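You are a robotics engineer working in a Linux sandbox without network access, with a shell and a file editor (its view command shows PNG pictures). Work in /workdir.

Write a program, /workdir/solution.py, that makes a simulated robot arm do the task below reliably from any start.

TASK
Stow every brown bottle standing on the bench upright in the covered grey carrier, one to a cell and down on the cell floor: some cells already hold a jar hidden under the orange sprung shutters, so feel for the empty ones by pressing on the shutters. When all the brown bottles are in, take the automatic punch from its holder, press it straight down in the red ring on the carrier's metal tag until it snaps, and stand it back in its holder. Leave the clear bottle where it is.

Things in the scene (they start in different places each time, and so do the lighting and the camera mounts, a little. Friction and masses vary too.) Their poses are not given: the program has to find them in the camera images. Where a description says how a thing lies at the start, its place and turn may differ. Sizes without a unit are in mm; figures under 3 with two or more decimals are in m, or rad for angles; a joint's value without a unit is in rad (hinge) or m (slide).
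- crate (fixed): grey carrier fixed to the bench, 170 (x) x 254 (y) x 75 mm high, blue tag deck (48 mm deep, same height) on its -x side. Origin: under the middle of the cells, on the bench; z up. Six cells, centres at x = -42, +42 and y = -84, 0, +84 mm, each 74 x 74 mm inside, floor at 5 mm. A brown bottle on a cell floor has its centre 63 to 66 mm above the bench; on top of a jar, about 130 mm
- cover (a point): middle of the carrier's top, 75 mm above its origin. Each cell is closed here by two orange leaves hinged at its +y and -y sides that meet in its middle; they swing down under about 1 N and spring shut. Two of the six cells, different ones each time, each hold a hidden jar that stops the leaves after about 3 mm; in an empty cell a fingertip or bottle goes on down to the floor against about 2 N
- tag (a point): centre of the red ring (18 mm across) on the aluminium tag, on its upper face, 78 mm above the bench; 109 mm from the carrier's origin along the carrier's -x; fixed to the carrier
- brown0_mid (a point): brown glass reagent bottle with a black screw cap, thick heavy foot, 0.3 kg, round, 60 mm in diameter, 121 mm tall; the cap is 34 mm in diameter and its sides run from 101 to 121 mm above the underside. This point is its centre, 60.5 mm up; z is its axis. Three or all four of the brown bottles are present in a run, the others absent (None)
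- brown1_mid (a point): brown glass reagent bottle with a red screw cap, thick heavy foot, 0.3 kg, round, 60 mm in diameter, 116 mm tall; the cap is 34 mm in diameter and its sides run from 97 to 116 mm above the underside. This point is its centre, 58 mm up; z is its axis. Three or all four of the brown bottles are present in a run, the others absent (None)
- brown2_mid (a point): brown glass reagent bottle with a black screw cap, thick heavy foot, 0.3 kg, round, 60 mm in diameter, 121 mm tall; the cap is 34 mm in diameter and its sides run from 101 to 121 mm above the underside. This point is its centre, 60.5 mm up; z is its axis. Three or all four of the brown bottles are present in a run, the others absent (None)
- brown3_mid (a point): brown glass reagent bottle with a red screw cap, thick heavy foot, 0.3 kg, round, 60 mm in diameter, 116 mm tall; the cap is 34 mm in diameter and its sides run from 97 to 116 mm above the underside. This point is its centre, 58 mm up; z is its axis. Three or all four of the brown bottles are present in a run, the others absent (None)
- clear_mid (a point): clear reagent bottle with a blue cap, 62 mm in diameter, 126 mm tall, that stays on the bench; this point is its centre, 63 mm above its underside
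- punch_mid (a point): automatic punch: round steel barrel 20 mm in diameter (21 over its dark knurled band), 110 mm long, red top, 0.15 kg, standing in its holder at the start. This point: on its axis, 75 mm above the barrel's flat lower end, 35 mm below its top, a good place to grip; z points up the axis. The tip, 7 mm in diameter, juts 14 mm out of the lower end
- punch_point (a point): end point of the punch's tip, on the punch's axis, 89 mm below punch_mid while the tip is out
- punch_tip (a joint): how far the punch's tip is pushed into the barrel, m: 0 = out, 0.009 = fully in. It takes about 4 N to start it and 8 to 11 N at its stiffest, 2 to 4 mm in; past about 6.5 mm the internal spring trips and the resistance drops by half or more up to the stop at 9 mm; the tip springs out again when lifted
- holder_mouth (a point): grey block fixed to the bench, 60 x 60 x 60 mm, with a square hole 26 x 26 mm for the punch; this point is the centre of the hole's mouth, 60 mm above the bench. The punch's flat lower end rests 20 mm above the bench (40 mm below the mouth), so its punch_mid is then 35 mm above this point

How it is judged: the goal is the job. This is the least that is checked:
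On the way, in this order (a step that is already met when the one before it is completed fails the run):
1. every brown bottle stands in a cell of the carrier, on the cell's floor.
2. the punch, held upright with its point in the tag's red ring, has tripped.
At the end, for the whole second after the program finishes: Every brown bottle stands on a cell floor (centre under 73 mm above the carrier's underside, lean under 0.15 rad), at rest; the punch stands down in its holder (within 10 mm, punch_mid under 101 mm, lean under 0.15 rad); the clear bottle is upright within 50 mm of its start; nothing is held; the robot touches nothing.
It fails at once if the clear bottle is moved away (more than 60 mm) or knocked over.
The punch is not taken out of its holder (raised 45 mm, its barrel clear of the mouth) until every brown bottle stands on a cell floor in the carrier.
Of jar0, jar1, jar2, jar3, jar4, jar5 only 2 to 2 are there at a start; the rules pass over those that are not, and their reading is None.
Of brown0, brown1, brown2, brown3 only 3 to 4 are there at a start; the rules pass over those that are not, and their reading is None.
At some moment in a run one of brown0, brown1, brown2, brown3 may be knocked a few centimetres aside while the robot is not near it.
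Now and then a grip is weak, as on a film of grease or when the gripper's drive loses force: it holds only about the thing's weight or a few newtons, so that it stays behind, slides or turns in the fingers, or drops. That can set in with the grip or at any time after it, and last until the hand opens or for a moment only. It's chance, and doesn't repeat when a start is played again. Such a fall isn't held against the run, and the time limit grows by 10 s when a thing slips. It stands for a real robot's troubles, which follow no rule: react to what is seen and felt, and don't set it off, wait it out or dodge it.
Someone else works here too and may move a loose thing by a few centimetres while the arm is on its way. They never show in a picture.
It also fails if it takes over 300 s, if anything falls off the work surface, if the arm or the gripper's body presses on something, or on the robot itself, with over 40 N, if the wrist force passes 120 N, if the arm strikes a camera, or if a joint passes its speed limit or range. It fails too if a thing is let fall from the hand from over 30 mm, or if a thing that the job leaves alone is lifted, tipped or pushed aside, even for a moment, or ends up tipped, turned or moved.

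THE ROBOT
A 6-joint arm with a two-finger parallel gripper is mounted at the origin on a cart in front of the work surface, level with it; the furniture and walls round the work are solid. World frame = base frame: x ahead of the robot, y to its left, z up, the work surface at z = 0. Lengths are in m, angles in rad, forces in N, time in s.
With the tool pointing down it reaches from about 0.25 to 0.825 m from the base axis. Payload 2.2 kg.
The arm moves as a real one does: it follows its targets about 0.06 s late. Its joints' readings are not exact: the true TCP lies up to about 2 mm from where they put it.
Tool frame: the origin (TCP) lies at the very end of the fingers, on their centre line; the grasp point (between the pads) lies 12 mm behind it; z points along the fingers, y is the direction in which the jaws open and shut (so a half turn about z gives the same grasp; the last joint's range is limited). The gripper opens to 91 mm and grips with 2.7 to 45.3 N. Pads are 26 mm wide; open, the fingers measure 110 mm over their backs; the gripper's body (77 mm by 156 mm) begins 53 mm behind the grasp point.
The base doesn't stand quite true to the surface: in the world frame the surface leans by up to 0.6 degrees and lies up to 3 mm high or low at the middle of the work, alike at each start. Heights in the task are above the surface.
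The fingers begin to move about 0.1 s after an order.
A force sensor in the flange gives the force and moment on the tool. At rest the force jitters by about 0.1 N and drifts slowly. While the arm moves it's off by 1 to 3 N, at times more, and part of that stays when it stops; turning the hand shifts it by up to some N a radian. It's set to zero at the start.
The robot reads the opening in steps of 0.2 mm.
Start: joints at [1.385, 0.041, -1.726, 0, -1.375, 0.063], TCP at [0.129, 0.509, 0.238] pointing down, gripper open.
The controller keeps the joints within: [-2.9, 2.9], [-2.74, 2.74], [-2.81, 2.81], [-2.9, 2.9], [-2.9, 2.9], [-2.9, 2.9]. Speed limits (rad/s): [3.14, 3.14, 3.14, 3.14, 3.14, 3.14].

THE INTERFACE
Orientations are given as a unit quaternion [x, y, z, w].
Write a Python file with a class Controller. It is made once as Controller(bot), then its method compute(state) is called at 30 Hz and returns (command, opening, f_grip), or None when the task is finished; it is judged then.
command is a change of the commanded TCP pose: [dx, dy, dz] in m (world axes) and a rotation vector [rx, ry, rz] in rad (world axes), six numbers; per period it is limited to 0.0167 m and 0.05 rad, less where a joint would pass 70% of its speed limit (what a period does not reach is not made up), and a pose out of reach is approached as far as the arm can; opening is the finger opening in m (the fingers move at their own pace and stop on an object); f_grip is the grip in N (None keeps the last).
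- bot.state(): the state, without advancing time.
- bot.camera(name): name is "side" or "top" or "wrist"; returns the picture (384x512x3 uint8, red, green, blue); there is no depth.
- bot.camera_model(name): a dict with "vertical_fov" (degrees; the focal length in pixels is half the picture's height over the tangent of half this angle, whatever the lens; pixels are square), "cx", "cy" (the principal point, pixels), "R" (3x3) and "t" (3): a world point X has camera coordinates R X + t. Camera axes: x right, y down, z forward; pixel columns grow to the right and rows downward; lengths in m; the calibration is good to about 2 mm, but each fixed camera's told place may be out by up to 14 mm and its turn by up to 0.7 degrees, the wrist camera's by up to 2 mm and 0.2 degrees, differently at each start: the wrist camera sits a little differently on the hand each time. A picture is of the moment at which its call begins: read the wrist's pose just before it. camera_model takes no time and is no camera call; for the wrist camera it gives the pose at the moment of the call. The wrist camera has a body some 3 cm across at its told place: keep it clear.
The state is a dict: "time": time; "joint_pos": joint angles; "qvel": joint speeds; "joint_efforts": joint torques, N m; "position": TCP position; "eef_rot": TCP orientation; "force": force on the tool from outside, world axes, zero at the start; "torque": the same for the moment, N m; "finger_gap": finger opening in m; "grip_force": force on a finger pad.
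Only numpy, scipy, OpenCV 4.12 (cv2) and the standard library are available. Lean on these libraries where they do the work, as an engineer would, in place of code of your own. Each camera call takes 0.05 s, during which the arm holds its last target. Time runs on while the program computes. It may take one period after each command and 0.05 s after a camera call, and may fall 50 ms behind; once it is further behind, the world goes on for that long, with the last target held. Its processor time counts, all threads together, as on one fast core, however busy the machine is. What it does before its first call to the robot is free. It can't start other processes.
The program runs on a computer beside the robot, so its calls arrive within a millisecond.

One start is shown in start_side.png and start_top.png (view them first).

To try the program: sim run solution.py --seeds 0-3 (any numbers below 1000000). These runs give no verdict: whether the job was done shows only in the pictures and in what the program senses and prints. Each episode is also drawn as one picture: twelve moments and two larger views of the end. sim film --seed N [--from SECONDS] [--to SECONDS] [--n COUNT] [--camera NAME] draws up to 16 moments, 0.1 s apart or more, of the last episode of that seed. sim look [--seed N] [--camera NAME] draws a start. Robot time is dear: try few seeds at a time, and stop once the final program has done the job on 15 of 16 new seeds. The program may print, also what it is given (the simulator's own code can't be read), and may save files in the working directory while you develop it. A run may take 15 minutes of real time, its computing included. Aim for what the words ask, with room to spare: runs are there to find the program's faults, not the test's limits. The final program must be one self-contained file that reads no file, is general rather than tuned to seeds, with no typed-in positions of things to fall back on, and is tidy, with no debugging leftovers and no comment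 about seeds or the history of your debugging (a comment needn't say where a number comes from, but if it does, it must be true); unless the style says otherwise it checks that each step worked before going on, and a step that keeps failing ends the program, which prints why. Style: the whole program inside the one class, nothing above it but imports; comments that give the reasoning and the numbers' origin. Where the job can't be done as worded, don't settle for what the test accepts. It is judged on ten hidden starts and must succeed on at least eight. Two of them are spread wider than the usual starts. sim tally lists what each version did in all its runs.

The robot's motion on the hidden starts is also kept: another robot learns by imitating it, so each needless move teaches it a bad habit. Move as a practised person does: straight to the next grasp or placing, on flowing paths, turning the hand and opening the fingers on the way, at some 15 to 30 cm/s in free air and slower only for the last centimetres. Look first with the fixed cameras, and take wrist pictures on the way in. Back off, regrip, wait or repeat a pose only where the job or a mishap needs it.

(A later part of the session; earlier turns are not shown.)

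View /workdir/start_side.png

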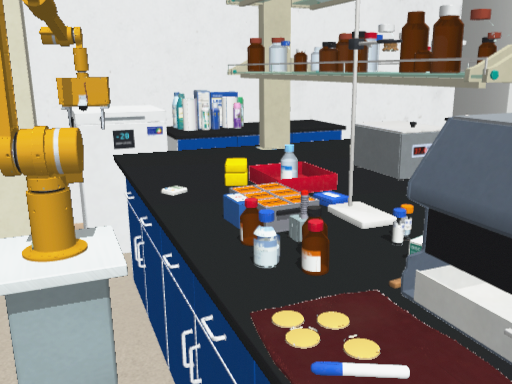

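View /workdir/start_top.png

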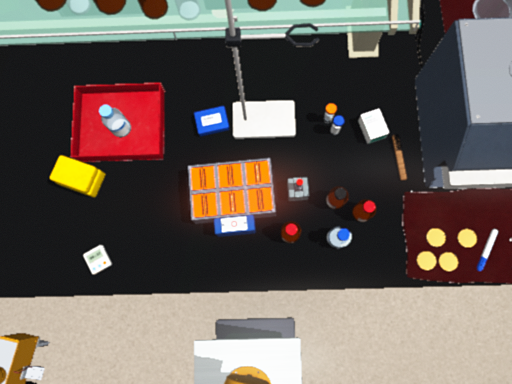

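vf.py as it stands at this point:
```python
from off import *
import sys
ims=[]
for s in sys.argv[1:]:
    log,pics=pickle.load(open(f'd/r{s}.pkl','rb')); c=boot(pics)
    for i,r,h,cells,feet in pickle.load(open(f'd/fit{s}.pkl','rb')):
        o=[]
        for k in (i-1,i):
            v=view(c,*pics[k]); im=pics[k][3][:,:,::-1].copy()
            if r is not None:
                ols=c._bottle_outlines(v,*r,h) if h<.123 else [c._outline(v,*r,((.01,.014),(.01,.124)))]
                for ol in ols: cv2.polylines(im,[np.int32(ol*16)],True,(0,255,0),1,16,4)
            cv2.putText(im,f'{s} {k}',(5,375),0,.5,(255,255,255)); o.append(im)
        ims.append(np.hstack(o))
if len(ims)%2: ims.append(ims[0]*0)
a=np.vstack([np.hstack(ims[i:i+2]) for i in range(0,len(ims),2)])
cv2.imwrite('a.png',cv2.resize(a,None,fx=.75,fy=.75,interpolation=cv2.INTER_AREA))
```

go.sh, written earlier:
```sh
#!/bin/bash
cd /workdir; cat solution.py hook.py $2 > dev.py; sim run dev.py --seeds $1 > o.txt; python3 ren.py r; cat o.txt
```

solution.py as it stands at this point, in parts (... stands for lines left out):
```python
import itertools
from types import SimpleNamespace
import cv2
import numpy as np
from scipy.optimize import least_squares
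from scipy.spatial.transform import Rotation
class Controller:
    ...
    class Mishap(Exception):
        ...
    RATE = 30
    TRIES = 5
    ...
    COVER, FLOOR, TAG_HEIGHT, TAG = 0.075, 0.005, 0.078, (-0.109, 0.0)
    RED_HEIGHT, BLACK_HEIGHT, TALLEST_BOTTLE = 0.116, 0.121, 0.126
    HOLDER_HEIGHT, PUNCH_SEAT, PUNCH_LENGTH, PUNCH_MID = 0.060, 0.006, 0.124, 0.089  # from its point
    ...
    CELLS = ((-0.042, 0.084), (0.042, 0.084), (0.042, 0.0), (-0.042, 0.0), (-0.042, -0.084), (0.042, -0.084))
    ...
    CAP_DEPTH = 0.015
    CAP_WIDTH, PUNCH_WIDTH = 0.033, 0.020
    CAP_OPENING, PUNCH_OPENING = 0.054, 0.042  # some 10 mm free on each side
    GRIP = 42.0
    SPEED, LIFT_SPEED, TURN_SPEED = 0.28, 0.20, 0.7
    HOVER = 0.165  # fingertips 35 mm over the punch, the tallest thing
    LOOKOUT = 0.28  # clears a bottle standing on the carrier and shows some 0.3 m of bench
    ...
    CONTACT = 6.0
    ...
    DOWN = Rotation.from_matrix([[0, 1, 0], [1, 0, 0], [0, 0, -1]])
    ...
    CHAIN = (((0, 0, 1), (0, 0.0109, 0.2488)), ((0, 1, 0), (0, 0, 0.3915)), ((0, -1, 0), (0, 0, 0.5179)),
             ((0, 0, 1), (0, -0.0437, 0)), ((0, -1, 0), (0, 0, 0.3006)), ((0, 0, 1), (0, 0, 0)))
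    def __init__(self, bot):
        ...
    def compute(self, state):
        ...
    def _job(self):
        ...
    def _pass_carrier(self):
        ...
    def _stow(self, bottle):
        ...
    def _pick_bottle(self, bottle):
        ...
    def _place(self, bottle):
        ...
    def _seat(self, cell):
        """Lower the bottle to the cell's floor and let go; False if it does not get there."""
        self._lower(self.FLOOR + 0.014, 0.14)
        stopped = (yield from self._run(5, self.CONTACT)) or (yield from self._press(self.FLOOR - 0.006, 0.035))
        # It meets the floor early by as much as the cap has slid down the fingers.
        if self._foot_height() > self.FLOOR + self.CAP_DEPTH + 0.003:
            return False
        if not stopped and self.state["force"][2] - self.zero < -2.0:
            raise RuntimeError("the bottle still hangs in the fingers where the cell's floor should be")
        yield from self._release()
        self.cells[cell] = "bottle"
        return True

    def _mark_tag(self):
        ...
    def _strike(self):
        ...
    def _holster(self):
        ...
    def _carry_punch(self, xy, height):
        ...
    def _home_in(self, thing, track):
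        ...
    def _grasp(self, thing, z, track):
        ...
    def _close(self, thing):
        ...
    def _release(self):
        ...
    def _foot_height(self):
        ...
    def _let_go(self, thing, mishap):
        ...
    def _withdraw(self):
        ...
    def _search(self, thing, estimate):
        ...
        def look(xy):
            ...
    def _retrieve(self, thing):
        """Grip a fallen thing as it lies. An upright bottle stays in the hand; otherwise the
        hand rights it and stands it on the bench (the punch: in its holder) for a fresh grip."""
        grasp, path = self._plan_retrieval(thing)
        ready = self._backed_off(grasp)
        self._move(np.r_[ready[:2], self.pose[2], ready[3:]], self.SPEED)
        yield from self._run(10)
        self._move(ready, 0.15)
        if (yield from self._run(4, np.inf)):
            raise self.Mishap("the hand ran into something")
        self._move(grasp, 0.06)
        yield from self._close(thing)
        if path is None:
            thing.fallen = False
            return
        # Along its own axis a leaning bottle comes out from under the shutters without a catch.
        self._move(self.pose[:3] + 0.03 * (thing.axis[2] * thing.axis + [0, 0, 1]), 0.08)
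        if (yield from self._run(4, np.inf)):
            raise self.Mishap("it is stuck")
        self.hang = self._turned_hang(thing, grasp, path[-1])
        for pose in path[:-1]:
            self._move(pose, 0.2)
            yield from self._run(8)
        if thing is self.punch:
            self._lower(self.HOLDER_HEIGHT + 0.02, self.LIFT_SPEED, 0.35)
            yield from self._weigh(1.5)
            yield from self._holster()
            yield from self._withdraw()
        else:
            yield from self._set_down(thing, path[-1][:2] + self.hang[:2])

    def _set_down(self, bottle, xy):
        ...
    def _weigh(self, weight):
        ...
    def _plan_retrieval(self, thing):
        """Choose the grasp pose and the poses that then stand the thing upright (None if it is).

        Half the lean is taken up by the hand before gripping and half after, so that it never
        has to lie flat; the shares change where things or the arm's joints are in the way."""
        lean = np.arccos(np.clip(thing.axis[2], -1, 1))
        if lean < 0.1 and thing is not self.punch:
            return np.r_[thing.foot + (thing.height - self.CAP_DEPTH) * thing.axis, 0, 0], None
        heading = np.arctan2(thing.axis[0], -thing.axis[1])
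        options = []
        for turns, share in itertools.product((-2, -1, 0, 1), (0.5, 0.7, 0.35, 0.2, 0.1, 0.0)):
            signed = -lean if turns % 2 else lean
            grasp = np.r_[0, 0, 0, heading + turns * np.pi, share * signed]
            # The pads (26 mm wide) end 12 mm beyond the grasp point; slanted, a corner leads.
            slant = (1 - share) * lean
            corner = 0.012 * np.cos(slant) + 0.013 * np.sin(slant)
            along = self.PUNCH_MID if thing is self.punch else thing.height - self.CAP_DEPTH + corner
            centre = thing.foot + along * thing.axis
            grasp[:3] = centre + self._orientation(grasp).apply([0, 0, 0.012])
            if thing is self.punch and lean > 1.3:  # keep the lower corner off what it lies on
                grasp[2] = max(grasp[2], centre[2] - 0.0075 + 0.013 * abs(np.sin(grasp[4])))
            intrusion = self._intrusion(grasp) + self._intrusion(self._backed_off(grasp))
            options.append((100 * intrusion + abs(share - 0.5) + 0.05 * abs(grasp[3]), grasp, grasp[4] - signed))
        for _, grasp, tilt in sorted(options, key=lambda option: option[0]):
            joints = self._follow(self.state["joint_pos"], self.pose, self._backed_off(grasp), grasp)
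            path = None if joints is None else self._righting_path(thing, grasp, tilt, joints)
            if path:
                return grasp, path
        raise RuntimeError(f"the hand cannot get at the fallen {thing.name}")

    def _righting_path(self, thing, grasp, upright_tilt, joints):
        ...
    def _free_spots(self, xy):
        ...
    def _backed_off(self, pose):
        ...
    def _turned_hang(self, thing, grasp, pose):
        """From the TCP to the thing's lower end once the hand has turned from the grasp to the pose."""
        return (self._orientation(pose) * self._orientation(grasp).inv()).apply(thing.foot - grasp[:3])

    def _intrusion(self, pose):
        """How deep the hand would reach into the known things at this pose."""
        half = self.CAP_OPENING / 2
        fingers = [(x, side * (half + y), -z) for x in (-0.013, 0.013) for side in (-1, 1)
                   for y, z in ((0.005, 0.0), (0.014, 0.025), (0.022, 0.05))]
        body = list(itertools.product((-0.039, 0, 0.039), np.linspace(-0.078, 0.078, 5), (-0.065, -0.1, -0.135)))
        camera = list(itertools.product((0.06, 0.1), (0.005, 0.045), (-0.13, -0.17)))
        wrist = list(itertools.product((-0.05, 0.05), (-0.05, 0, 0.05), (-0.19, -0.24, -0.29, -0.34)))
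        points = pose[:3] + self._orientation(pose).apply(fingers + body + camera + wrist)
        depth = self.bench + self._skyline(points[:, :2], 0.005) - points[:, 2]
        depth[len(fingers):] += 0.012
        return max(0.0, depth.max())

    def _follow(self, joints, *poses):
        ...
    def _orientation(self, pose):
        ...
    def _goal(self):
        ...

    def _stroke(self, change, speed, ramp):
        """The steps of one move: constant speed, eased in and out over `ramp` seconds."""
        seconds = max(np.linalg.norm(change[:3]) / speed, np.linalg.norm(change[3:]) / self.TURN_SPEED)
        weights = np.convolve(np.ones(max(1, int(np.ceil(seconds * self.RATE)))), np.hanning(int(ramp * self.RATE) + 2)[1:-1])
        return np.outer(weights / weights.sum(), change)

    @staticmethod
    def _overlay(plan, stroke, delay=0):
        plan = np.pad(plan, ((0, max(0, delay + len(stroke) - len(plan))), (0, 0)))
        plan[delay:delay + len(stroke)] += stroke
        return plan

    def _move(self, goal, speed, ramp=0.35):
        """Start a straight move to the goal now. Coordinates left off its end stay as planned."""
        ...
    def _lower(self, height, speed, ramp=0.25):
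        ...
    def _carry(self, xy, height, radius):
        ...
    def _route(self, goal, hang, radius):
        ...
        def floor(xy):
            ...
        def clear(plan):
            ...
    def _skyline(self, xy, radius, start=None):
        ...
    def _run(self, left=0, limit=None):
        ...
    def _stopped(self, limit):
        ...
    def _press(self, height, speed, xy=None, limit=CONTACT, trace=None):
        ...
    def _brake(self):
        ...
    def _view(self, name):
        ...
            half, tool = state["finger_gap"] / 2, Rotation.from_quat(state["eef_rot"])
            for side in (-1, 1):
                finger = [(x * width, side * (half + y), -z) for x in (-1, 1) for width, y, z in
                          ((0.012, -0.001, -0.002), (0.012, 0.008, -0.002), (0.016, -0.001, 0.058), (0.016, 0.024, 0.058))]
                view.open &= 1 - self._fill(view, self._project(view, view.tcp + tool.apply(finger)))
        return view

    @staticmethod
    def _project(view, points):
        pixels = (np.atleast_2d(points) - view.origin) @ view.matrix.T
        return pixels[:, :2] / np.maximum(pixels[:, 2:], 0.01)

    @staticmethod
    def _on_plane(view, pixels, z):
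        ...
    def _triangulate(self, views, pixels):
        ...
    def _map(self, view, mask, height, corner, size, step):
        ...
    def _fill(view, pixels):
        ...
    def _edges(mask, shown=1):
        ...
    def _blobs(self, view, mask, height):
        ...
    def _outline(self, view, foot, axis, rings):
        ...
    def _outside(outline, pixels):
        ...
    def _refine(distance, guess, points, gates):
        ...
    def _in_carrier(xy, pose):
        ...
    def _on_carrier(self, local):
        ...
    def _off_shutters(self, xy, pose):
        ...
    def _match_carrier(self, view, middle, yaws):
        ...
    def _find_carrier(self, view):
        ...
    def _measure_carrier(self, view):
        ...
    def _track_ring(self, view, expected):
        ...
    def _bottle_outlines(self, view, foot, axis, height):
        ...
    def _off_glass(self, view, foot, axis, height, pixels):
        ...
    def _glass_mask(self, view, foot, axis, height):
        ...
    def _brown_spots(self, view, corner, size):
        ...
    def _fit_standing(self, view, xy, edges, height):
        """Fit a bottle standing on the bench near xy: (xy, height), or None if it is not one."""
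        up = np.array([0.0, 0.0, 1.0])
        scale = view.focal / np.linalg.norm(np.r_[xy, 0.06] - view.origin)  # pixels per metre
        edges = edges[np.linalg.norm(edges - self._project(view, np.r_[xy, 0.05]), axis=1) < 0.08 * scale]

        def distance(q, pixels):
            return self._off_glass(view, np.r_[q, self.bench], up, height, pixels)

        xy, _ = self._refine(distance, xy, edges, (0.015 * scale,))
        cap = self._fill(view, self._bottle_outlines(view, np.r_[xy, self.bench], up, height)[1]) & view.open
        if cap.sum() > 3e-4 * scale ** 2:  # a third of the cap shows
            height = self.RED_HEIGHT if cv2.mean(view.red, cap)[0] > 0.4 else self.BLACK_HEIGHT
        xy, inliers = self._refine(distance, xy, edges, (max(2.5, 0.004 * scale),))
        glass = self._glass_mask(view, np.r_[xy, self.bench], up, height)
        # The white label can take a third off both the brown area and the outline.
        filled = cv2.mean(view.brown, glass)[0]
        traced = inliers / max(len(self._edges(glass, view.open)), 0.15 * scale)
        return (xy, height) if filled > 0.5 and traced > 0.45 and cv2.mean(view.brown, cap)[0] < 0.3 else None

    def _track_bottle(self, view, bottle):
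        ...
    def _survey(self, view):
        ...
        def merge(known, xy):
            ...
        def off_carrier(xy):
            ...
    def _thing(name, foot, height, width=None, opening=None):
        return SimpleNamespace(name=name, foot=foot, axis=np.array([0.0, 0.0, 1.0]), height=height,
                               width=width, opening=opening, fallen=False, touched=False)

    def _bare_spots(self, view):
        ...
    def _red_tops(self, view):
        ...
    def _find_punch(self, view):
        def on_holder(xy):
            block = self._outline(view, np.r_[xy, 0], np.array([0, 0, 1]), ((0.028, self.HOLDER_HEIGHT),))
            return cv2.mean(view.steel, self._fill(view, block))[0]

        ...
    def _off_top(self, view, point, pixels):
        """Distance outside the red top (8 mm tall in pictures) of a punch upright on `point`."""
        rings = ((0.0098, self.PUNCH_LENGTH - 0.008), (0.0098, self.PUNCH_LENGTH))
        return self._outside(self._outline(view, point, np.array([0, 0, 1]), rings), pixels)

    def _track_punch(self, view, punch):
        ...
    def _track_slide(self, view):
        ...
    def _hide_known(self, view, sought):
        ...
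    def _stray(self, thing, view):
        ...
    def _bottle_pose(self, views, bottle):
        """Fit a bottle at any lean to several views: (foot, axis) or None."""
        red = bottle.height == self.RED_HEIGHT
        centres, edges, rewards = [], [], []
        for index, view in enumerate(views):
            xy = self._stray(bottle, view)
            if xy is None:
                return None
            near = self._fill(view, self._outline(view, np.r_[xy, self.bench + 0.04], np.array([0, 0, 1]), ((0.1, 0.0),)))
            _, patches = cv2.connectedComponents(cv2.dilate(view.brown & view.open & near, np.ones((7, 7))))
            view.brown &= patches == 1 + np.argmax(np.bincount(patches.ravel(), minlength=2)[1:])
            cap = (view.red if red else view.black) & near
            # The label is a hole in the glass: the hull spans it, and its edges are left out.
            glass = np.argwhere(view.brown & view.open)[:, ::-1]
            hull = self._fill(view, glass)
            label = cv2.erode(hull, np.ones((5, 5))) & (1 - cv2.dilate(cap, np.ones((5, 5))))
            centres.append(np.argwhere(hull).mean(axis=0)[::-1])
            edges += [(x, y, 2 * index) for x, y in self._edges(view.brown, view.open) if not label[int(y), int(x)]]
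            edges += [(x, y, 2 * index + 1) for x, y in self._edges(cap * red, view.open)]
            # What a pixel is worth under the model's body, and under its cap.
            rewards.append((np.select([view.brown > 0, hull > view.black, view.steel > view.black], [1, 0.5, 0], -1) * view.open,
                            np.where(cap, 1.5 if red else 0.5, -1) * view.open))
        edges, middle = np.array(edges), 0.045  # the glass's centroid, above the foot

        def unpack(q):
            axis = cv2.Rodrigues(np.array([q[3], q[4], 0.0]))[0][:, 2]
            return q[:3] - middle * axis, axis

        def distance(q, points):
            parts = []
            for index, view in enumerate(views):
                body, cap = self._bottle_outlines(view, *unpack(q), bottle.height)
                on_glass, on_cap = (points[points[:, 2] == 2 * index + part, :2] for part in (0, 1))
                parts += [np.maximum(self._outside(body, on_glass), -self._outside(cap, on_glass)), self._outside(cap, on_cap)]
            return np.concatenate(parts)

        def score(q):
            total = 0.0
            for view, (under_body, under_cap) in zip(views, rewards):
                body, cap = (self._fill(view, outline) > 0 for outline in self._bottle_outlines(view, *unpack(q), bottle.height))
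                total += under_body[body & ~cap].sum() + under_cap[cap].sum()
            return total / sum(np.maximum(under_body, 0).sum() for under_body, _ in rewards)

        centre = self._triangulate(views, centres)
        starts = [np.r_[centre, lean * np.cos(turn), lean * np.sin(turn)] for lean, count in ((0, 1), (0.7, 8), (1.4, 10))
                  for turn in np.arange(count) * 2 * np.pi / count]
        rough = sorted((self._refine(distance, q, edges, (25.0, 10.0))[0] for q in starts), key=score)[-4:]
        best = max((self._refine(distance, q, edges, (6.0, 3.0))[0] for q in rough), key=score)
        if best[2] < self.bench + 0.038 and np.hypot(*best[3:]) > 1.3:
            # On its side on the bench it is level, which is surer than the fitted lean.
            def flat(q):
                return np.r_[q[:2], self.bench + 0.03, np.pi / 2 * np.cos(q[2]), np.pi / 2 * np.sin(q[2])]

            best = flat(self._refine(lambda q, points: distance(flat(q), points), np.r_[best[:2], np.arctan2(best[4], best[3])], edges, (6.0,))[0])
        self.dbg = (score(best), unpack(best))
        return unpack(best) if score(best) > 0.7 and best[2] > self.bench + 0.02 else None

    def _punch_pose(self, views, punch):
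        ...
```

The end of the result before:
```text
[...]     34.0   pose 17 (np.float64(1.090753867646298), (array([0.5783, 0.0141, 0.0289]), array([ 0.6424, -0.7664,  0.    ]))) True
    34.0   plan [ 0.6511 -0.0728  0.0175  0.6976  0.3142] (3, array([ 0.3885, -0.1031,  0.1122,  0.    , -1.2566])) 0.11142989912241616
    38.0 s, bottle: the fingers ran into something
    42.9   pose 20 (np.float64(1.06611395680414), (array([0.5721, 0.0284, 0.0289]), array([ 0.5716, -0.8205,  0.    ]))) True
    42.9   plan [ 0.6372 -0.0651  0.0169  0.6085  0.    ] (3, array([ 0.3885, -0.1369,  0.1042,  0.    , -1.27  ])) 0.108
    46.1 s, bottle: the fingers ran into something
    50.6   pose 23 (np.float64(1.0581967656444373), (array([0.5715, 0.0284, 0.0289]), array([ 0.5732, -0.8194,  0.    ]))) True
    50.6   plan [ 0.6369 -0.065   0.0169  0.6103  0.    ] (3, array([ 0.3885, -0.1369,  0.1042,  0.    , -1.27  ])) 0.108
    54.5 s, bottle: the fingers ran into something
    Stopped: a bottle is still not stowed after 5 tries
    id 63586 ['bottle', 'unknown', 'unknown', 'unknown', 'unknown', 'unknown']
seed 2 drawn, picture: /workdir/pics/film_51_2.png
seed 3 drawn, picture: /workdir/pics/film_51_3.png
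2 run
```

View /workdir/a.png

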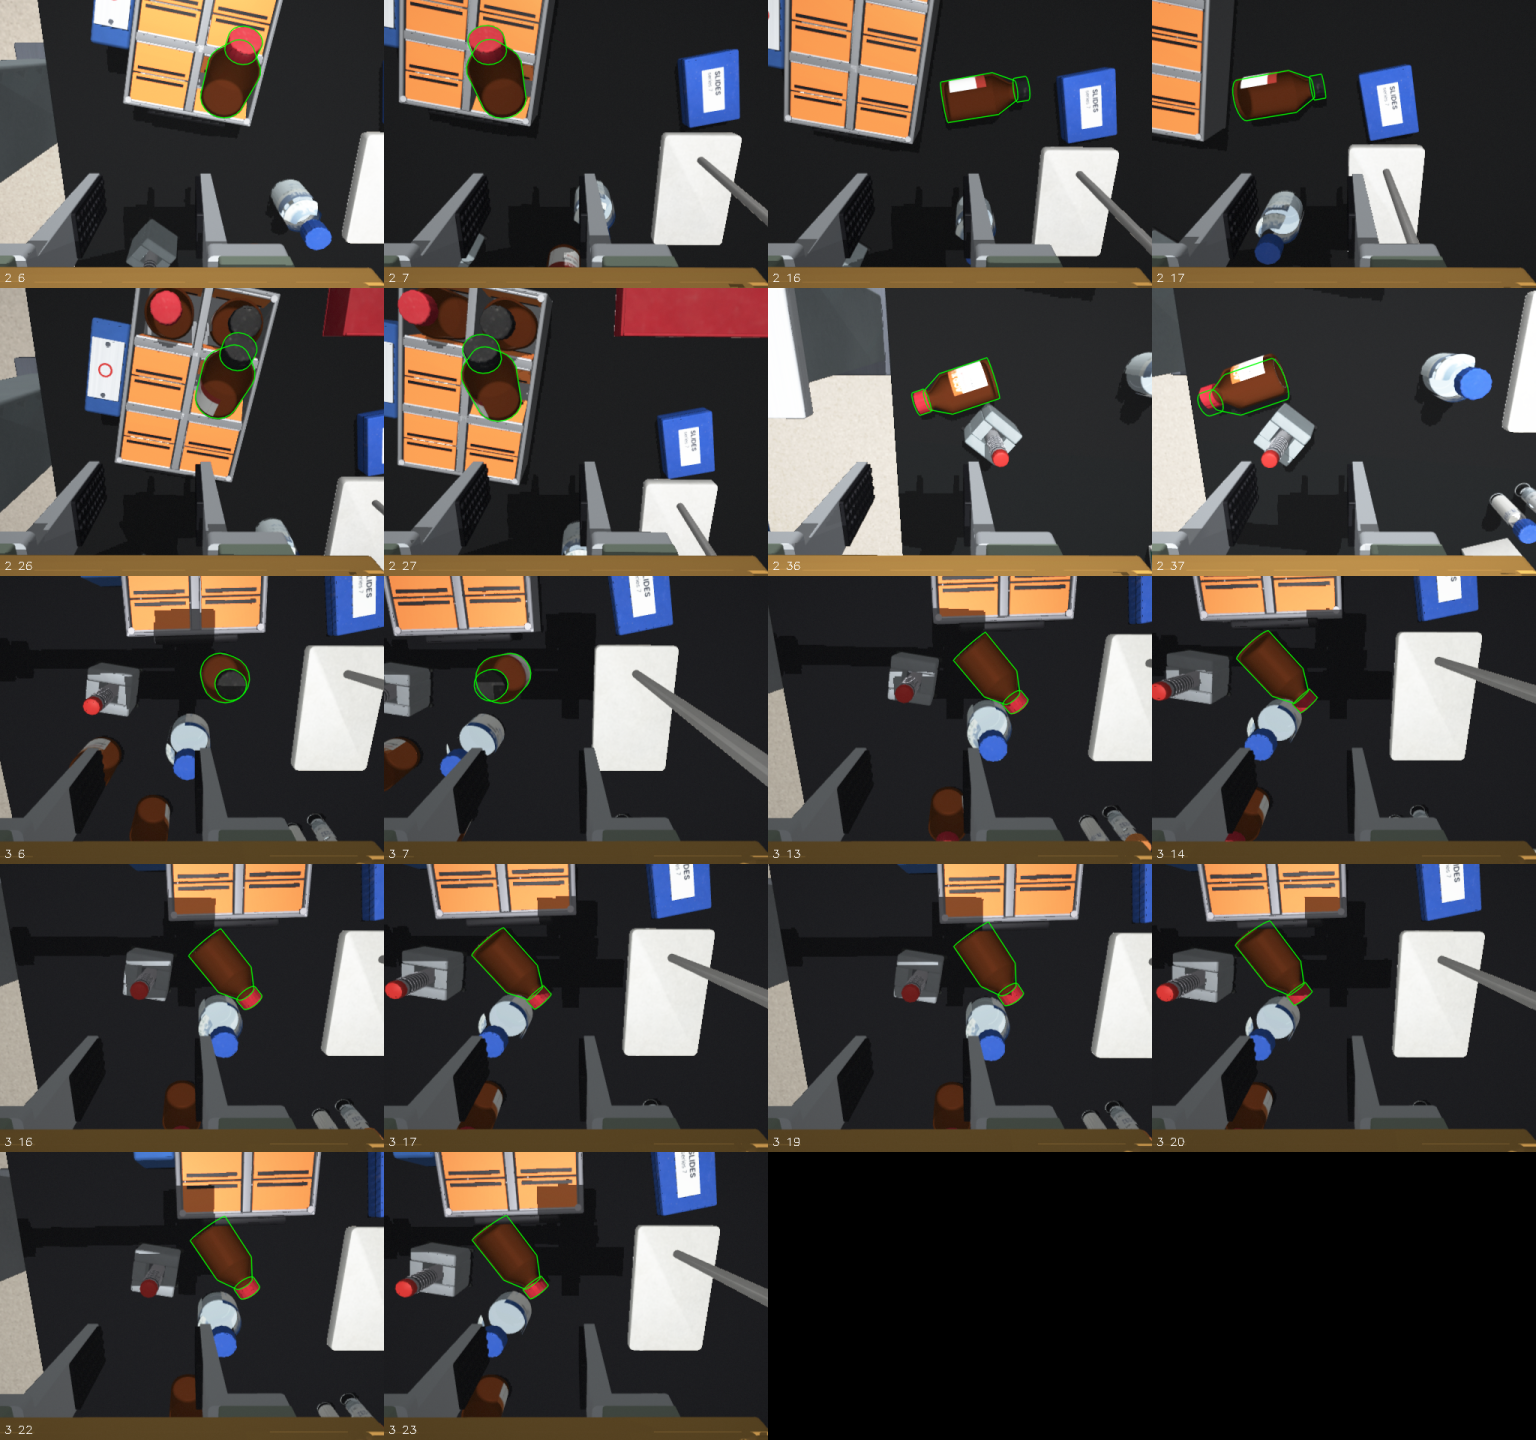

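```bash
cd /workdir; python3 - <<'E'
s=open('solution.py').read()
def rep(a,b,n=1):
    global s
    assert s.count(a)>=1,a
    s=s.replace(a,b)
rep("best[2] < self.bench + 0.038 and","best[2] < self.bench + 0.05 and")
rep("self._press(self.FLOOR - 0.006, 0.035)","self._press(self.FLOOR - 0.012, 0.035)")
rep("""        grasp, path = self._plan_retrieval(thing)
""","""        if thing is not self.punch and thing.axis[2] > np.cos(0.1):
            # So small a lean is the fit's error, which is least half way up.
            thing.foot, thing.axis = thing.foot + 0.06 * (thing.axis - self.UP), self.UP
            if not self._skyline(thing.foot[None, :2], 0.0)[0]:
                thing.foot[2], thing.fallen = self.bench, False
                return
            grasp, path = np.r_[thing.foot + (thing.height - self.CAP_DEPTH) * self.UP, 0, 0], None
        else:
            grasp, path = self._plan_retrieval(thing)
""")
rep("""        if lean < 0.1 and thing is not self.punch:
            return np.r_[thing.foot + (thing.height - self.CAP_DEPTH) * thing.axis, 0, 0], None
""","")
rep("stand the thing upright (None if it is).","stand the thing upright.")
rep("""        for turns, share in itertools.product((-2, -1, 0, 1), (0.5, 0.7, 0.35, 0.2, 0.1, 0.0)):""",
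"""        for turns, share, aside in itertools.product((-2, -1, 0, 1), (0.5, 0.7, 0.35, 0.2, 0.1, 0.0), (0, -0.006, 0.006)):""")
rep("""            grasp[:3] = centre + self._orientation(grasp).apply([0, 0, 0.012])
""","""            grasp[:3] = centre + self._orientation(grasp).apply([0, aside, 0.012])  # aside: away from a wall
""")
rep("""            options.append((100 * intrusion + abs(share - 0.5) + 0.05 * abs(grasp[3]), grasp, grasp[4] - signed))
""","""            if np.isfinite(intrusion):
                options.append((100 * intrusion + abs(share - 0.5) + 0.05 * abs(grasp[3]) + 20 * abs(aside), grasp, grasp[4] - signed))
""")
rep("""        return (self._orientation(pose) * self._orientation(grasp).inv()).apply(thing.foot - grasp[:3])
""","""        # The jaws have centred it between them.
        return self._orientation(pose).apply(self._orientation(grasp).inv().apply(thing.foot - grasp[:3]) * [1, 0, 1])
""")
rep('''        """How deep the hand would reach into the known things at this pose."""''','''        """How deep the hand would reach into the known things; infinite for the clear bottle."""''')
rep("""        depth = self.bench + self._skyline(points[:, :2], 0.005) - points[:, 2]
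""","""        low = points[points[:, 2] < self.bench + self.TALLEST_BOTTLE + 0.005, :2]
        if any(np.any(np.linalg.norm(low - other.foot[:2], axis=1) < 0.035) for other in self.others):
            return np.inf
        depth = self.bench + self._skyline(points[:, :2], 0.003) - points[:, 2]
""")
rep("""        depth[len(fingers):] += 0.012
        return max(0.0, depth.max())
""","""        depth[len(fingers):] += 0.006
        return np.maximum(depth, 0).sum()
""")
rep("""    # Yaw 0:""","""    UP = np.array([0.0, 0.0, 1.0])
    # Yaw 0:""")
rep("""        up = np.array([0.0, 0.0, 1.0])
""","")
s=s.replace("self.bench], up, height","self.bench], self.UP, height").replace("np.array([0, 0, 1])","self.UP")
rep("""    @staticmethod
    def _thing(name,""","""    def _thing(self, name,""")
rep("axis=np.array([0.0, 0.0, 1.0])","axis=self.UP")
rep('''Grip a fallen thing as it lies. An upright bottle stays in the hand; otherwise the
        hand rights it and stands it on the bench (the punch: in its holder) for a fresh grip.''',
'''Grip a fallen thing as it lies, right it and stand it on the bench (the punch: in its
        holder) for a fresh grip. A bottle upright on the carrier just stays in the hand.''')
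open('solution.py','w').write(s)
E
cat > drop3.py <<'E'
_C2=Controller
class Controller(_C2):
    _done=False; _n=0
    def _tamper(s,out):
        if s.held is s.punch and s.held and not s._done:
            d=np.linalg.norm(s.pose[:2]-s.holder); D=np.linalg.norm(s._on_carrier(s.TAG)-s.holder)
            if d>D*(0.15+(s._id%7)*.08): s._done=True; s._n=5; s._p('DROP punch',d,D)
        if s._n>0:
            s._n-=1; return out[0],.032,out[2]
        return out
    def _job(s):
        view = s._view("top"); s.carrier = s._find_carrier(view); s.punch = s._find_punch(view)
        s.holder = s.punch.foot[:2].copy(); s.spots = s._bare_spots(view); s._survey(view)
        yield from s._pass_carrier()
        yield from s._mark_tag()
        print('punch job over')
E
./go.sh 0-3 drop3.py | cut -c1-220; python3 vf.py 0 1 2 3
```

View /workdir/a.png

```text
seed 0: ran (49.82 s, 0.47 s of it while the program computed)
  peaks (forces smoothed over 0.04 s; joint_speed as a share of its limit): {'wrist_N': 55.95, 'joint_speed': 0.28}
  printed:
    3.1   punch 2 [4.5 1.9]
    3.4   punch 3 [0.4 0. ]
    4.7   punch 4 [ 1.4 -0.4]
    5.2   slide -5
    6.3 DROP punch 0.09622251355121678 0.24601199154217757
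    6.8 s, punch: it slipped out of the fingers
    10.1   ppose 9 (array([ 0.6282,  0.0579, -0.006 ]), array([-0.5204,  0.1064,  0.8473]))
    10.1   plan [ 0.5851  0.0667  0.0579  1.3692 -0.28  ] (4, array([ 0.6003, -0.0709,  0.0822,  0.7854,  0.28  ])) 0.07556345021524558
    14.3 s, punch: the fingers ran into something
    20.3   ppose 12 (array([ 0.6282,  0.058 , -0.0054]), array([-0.5204,  0.1064,  0.8473]))
    20.3   plan [ 0.5851  0.0668  0.0585  1.3692 -0.28  ] (4, array([ 0.6003, -0.0709,  0.0822,  0.7854,  0.28  ])) 0.07295190195622953
    24.6 s, punch: the fingers ran into something
    30.6   ppose 15 (array([ 0.6282,  0.058 , -0.0055]), array([-0.5204,  0.1064,  0.8473]))
    30.6   plan [ 0.5851  0.0668  0.0584  1.3692 -0.28  ] (4, array([ 0.6003, -0.0709,  0.0822,  0.7854,  0.28  ])) 0.0736094580461909
    34.9 s, punch: the fingers ran into something
    40.8   ppose 18 (array([ 0.6281,  0.0579, -0.0052]), array([-0.5204,  0.1064,  0.8473]))
    40.8   plan [ 0.5851  0.0667  0.0587  1.3692 -0.28  ] (4, array([ 0.6003, -0.0709,  0.0822,  0.7854,  0.28  ])) 0.07229642872367276
    45.1 s, punch: the fingers ran into something
    Stopped: the punching is still not done after 5 tries
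    id 12001 ['unknown', 'unknown', 'unknown', 'unknown', 'unknown', 'unknown']
seed 1: ran (51.85 s, 0.82 s of it while the program computed)
  peaks (forces smoothed over 0.04 s; joint_speed as a share of its limit): {'wrist_N': 42.0, 'joint_speed': 0.26}; upsets: ['brown2 knocked at 44.2 s']
  printed:
    2.8   punch 2 None
    3.1   punch 3 [1.5 2. ]
    4.4   punch 4 [-0.8 -0.2]
    5.5 DROP punch 0.13465641047914761 0.3432281160377704
    6.0 s, punch: it slipped out of the fingers
    9.4   ppose 8 (array([0.4065, 0.0622, 0.0094]), array([-0.0891,  0.996 ,  0.    ]))
    9.4   plan [ 0.3929  0.1466  0.0059  0.0892 -0.3142] (3, array([ 0.4162, -0.0894,  0.0903, -0.7854,  1.2566])) 0.26167304022643745
    12.8 s, punch: the fingers ran into something
    21.2   ppose 13 (array([0.4065, 0.0625, 0.0094]), array([-0.0891,  0.996 ,  0.    ]))
    21.2   plan [ 0.393   0.1469  0.0059  0.0892 -0.3142] (3, array([ 0.4162, -0.0894,  0.0903, -0.7854,  1.2566])) 0.26167304022643745
    24.6 s, punch: the fingers ran into something
    33.1   ppose 18 (array([0.4064, 0.0626, 0.0094]), array([-0.0891,  0.996 ,  0.    ]))
    33.1   plan [ 0.3928  0.147   0.0059  0.0892 -0.3142] (3, array([ 0.4162, -0.0894,  0.0903, -0.7854,  1.2566])) 0.26167304022643745
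    36.5 s, punch: the fingers ran into something
    44.9   ppose 23 (array([0.4065, 0.0625, 0.0094]), array([-0.0891,  0.996 ,  0.    ]))
    44.9   plan [ 0.3929  0.1469  0.0059  0.0892 -0.3142] (3, array([ 0.4162, -0.0894,  0.0903, -0.7854,  1.2566])) 0.26167304022643745
    48.3 s, punch: the fingers ran into something
    Stopped: the punching is still not done after 5 tries
    id 64410 ['unknown', 'unknown', 'unknown', 'unknown', 'unknown', 'unknown']
seed 2: ran (40.6 s, 1.17 s of it while the program computed)
  peaks (forces smoothed over 0.04 s; joint_speed as a share of its limit): {'wrist_N': 28.28, 'joint_speed': 0.28}
  printed:
    3.1   punch 2 [2.6 5.6]
    3.5   punch 3 [ 0.6 -0.5]
    4.7   punch 4 [1.6 1.1]
    6.2 DROP punch 0.24367680484544138 0.3864912220725664
    6.7 s, punch: it slipped out of the fingers
    10.1   ppose 8 (array([0.3388, 0.0218, 0.0335]), array([ 0.5221,  0.8501, -0.0691]))
    10.1   plan [ 0.3768  0.095   0.027  -0.5508 -0.574 ] (3, array([ 0.4454, -0.1723,  0.0883, -0.7854,  1.066 ])) 0.11007372962882997
    13.3 s, punch: the fingers ran into something
    18.7   ppose 11 (array([0.3358, 0.0209, 0.0101]), array([0.5234, 0.8521, 0.    ]))
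    18.7   plan [ 0.3804  0.0936  0.0066 -0.5508 -0.3142] (3, array([ 0.4472, -0.1705,  0.0911, -0.7854,  1.2566])) 0.16463050889487216
    21.4 s, punch: the hand ran into something
    26.4   ppose 14 (array([0.3358, 0.0209, 0.0101]), array([0.5234, 0.8521, 0.    ]))
    26.4   plan [ 0.3804  0.0936  0.0066 -0.5508 -0.3142] (3, array([ 0.4472, -0.1705,  0.0911, -0.7854,  1.2566])) 0.16463050889487216
    29.2 s, punch: the hand ran into something
    34.2   ppose 17 (array([0.3358, 0.0209, 0.0101]), array([0.5234, 0.8521, 0.    ]))
    34.2   plan [ 0.3805  0.0936  0.0066 -0.5508 -0.3142] (3, array([ 0.4472, -0.1705,  0.0911, -0.7854,  1.2566])) 0.16463050889487216
    36.9 s, punch: the hand ran into something
    Stopped: the punching is still not done after 5 tries
    id 65407 ['unknown', 'unknown', 'unknown', 'unknown', 'unknown', 'unknown']
seed 3: ran (43.08 s, 0.22 s of it while the program computed)
  peaks (forces smoothed over 0.04 s; joint_speed as a share of its limit): {'wrist_N': 42.16, 'joint_speed': 0.27}; upsets: ['brown3 knocked at 36.8 s']
  printed:
    2.8   punch 2 [0.2 2. ]
    3.1   punch 3 [0.5 0. ]
    4.4   punch 4 [ 0.7 -0.1]
    5.4 DROP punch 0.11327474811482004 0.19866945752296647
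    5.5   ring [1.1 1.1] hang [  1.2  -0.7 -76.7]
    5.9 s, punch: it slipped out of the fingers
    12.7   ppose 10 (array([0.4874, 0.0949, 0.0092]), array([ 0.5035, -0.864 ,  0.    ]))
    12.7   plan [0.5239 0.0204 0.0085 0.5276 0.5498] (3, array([ 0.5011, -0.0322,  0.0876,  0.7854, -1.021 ])) 0.275166317558208
    15.4 s, punch: the hand ran into something
    20.6   ppose 13 (array([0.4874, 0.0949, 0.0092]), array([ 0.5035, -0.864 ,  0.    ]))
    20.6   plan [0.5238 0.0204 0.0085 0.5276 0.5498] (3, array([ 0.5011, -0.0322,  0.0876,  0.7854, -1.021 ])) 0.275166317558208
    23.3 s, punch: the hand ran into something
    28.4   ppose 16 (array([0.4874, 0.0947, 0.0092]), array([ 0.5035, -0.864 ,  0.    ]))
    28.4   plan [0.5238 0.0202 0.0085 0.5276 0.5498] (3, array([ 0.5011, -0.0322,  0.0876,  0.7854, -1.021 ])) 0.275166317558208
    31.2 s, punch: the hand ran into something
    36.3   ppose 19 (array([0.4875, 0.0948, 0.0092]), array([ 0.5035, -0.864 ,  0.    ]))
    36.3   plan [0.5239 0.0203 0.0085 0.5276 0.5498] (3, array([ 0.5011, -0.0322,  0.0876,  0.7854, -1.021 ])) 0.275166317558208
    39.0 s, punch: the hand ran into something
    Stopped: the punching is still not done after 5 tries
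    id 63586 ['unknown', 'unknown', 'unknown', 'unknown', 'unknown', 'unknown']
seed 0 drawn, picture: /workdir/pics/film_55_0.png
seed 1 drawn, picture: /workdir/pics/film_55_1.png
seed 2 drawn, picture: /workdir/pics/film_55_2.png
seed 3 drawn, picture: /workdir/pics/film_55_3.png
4 run
```

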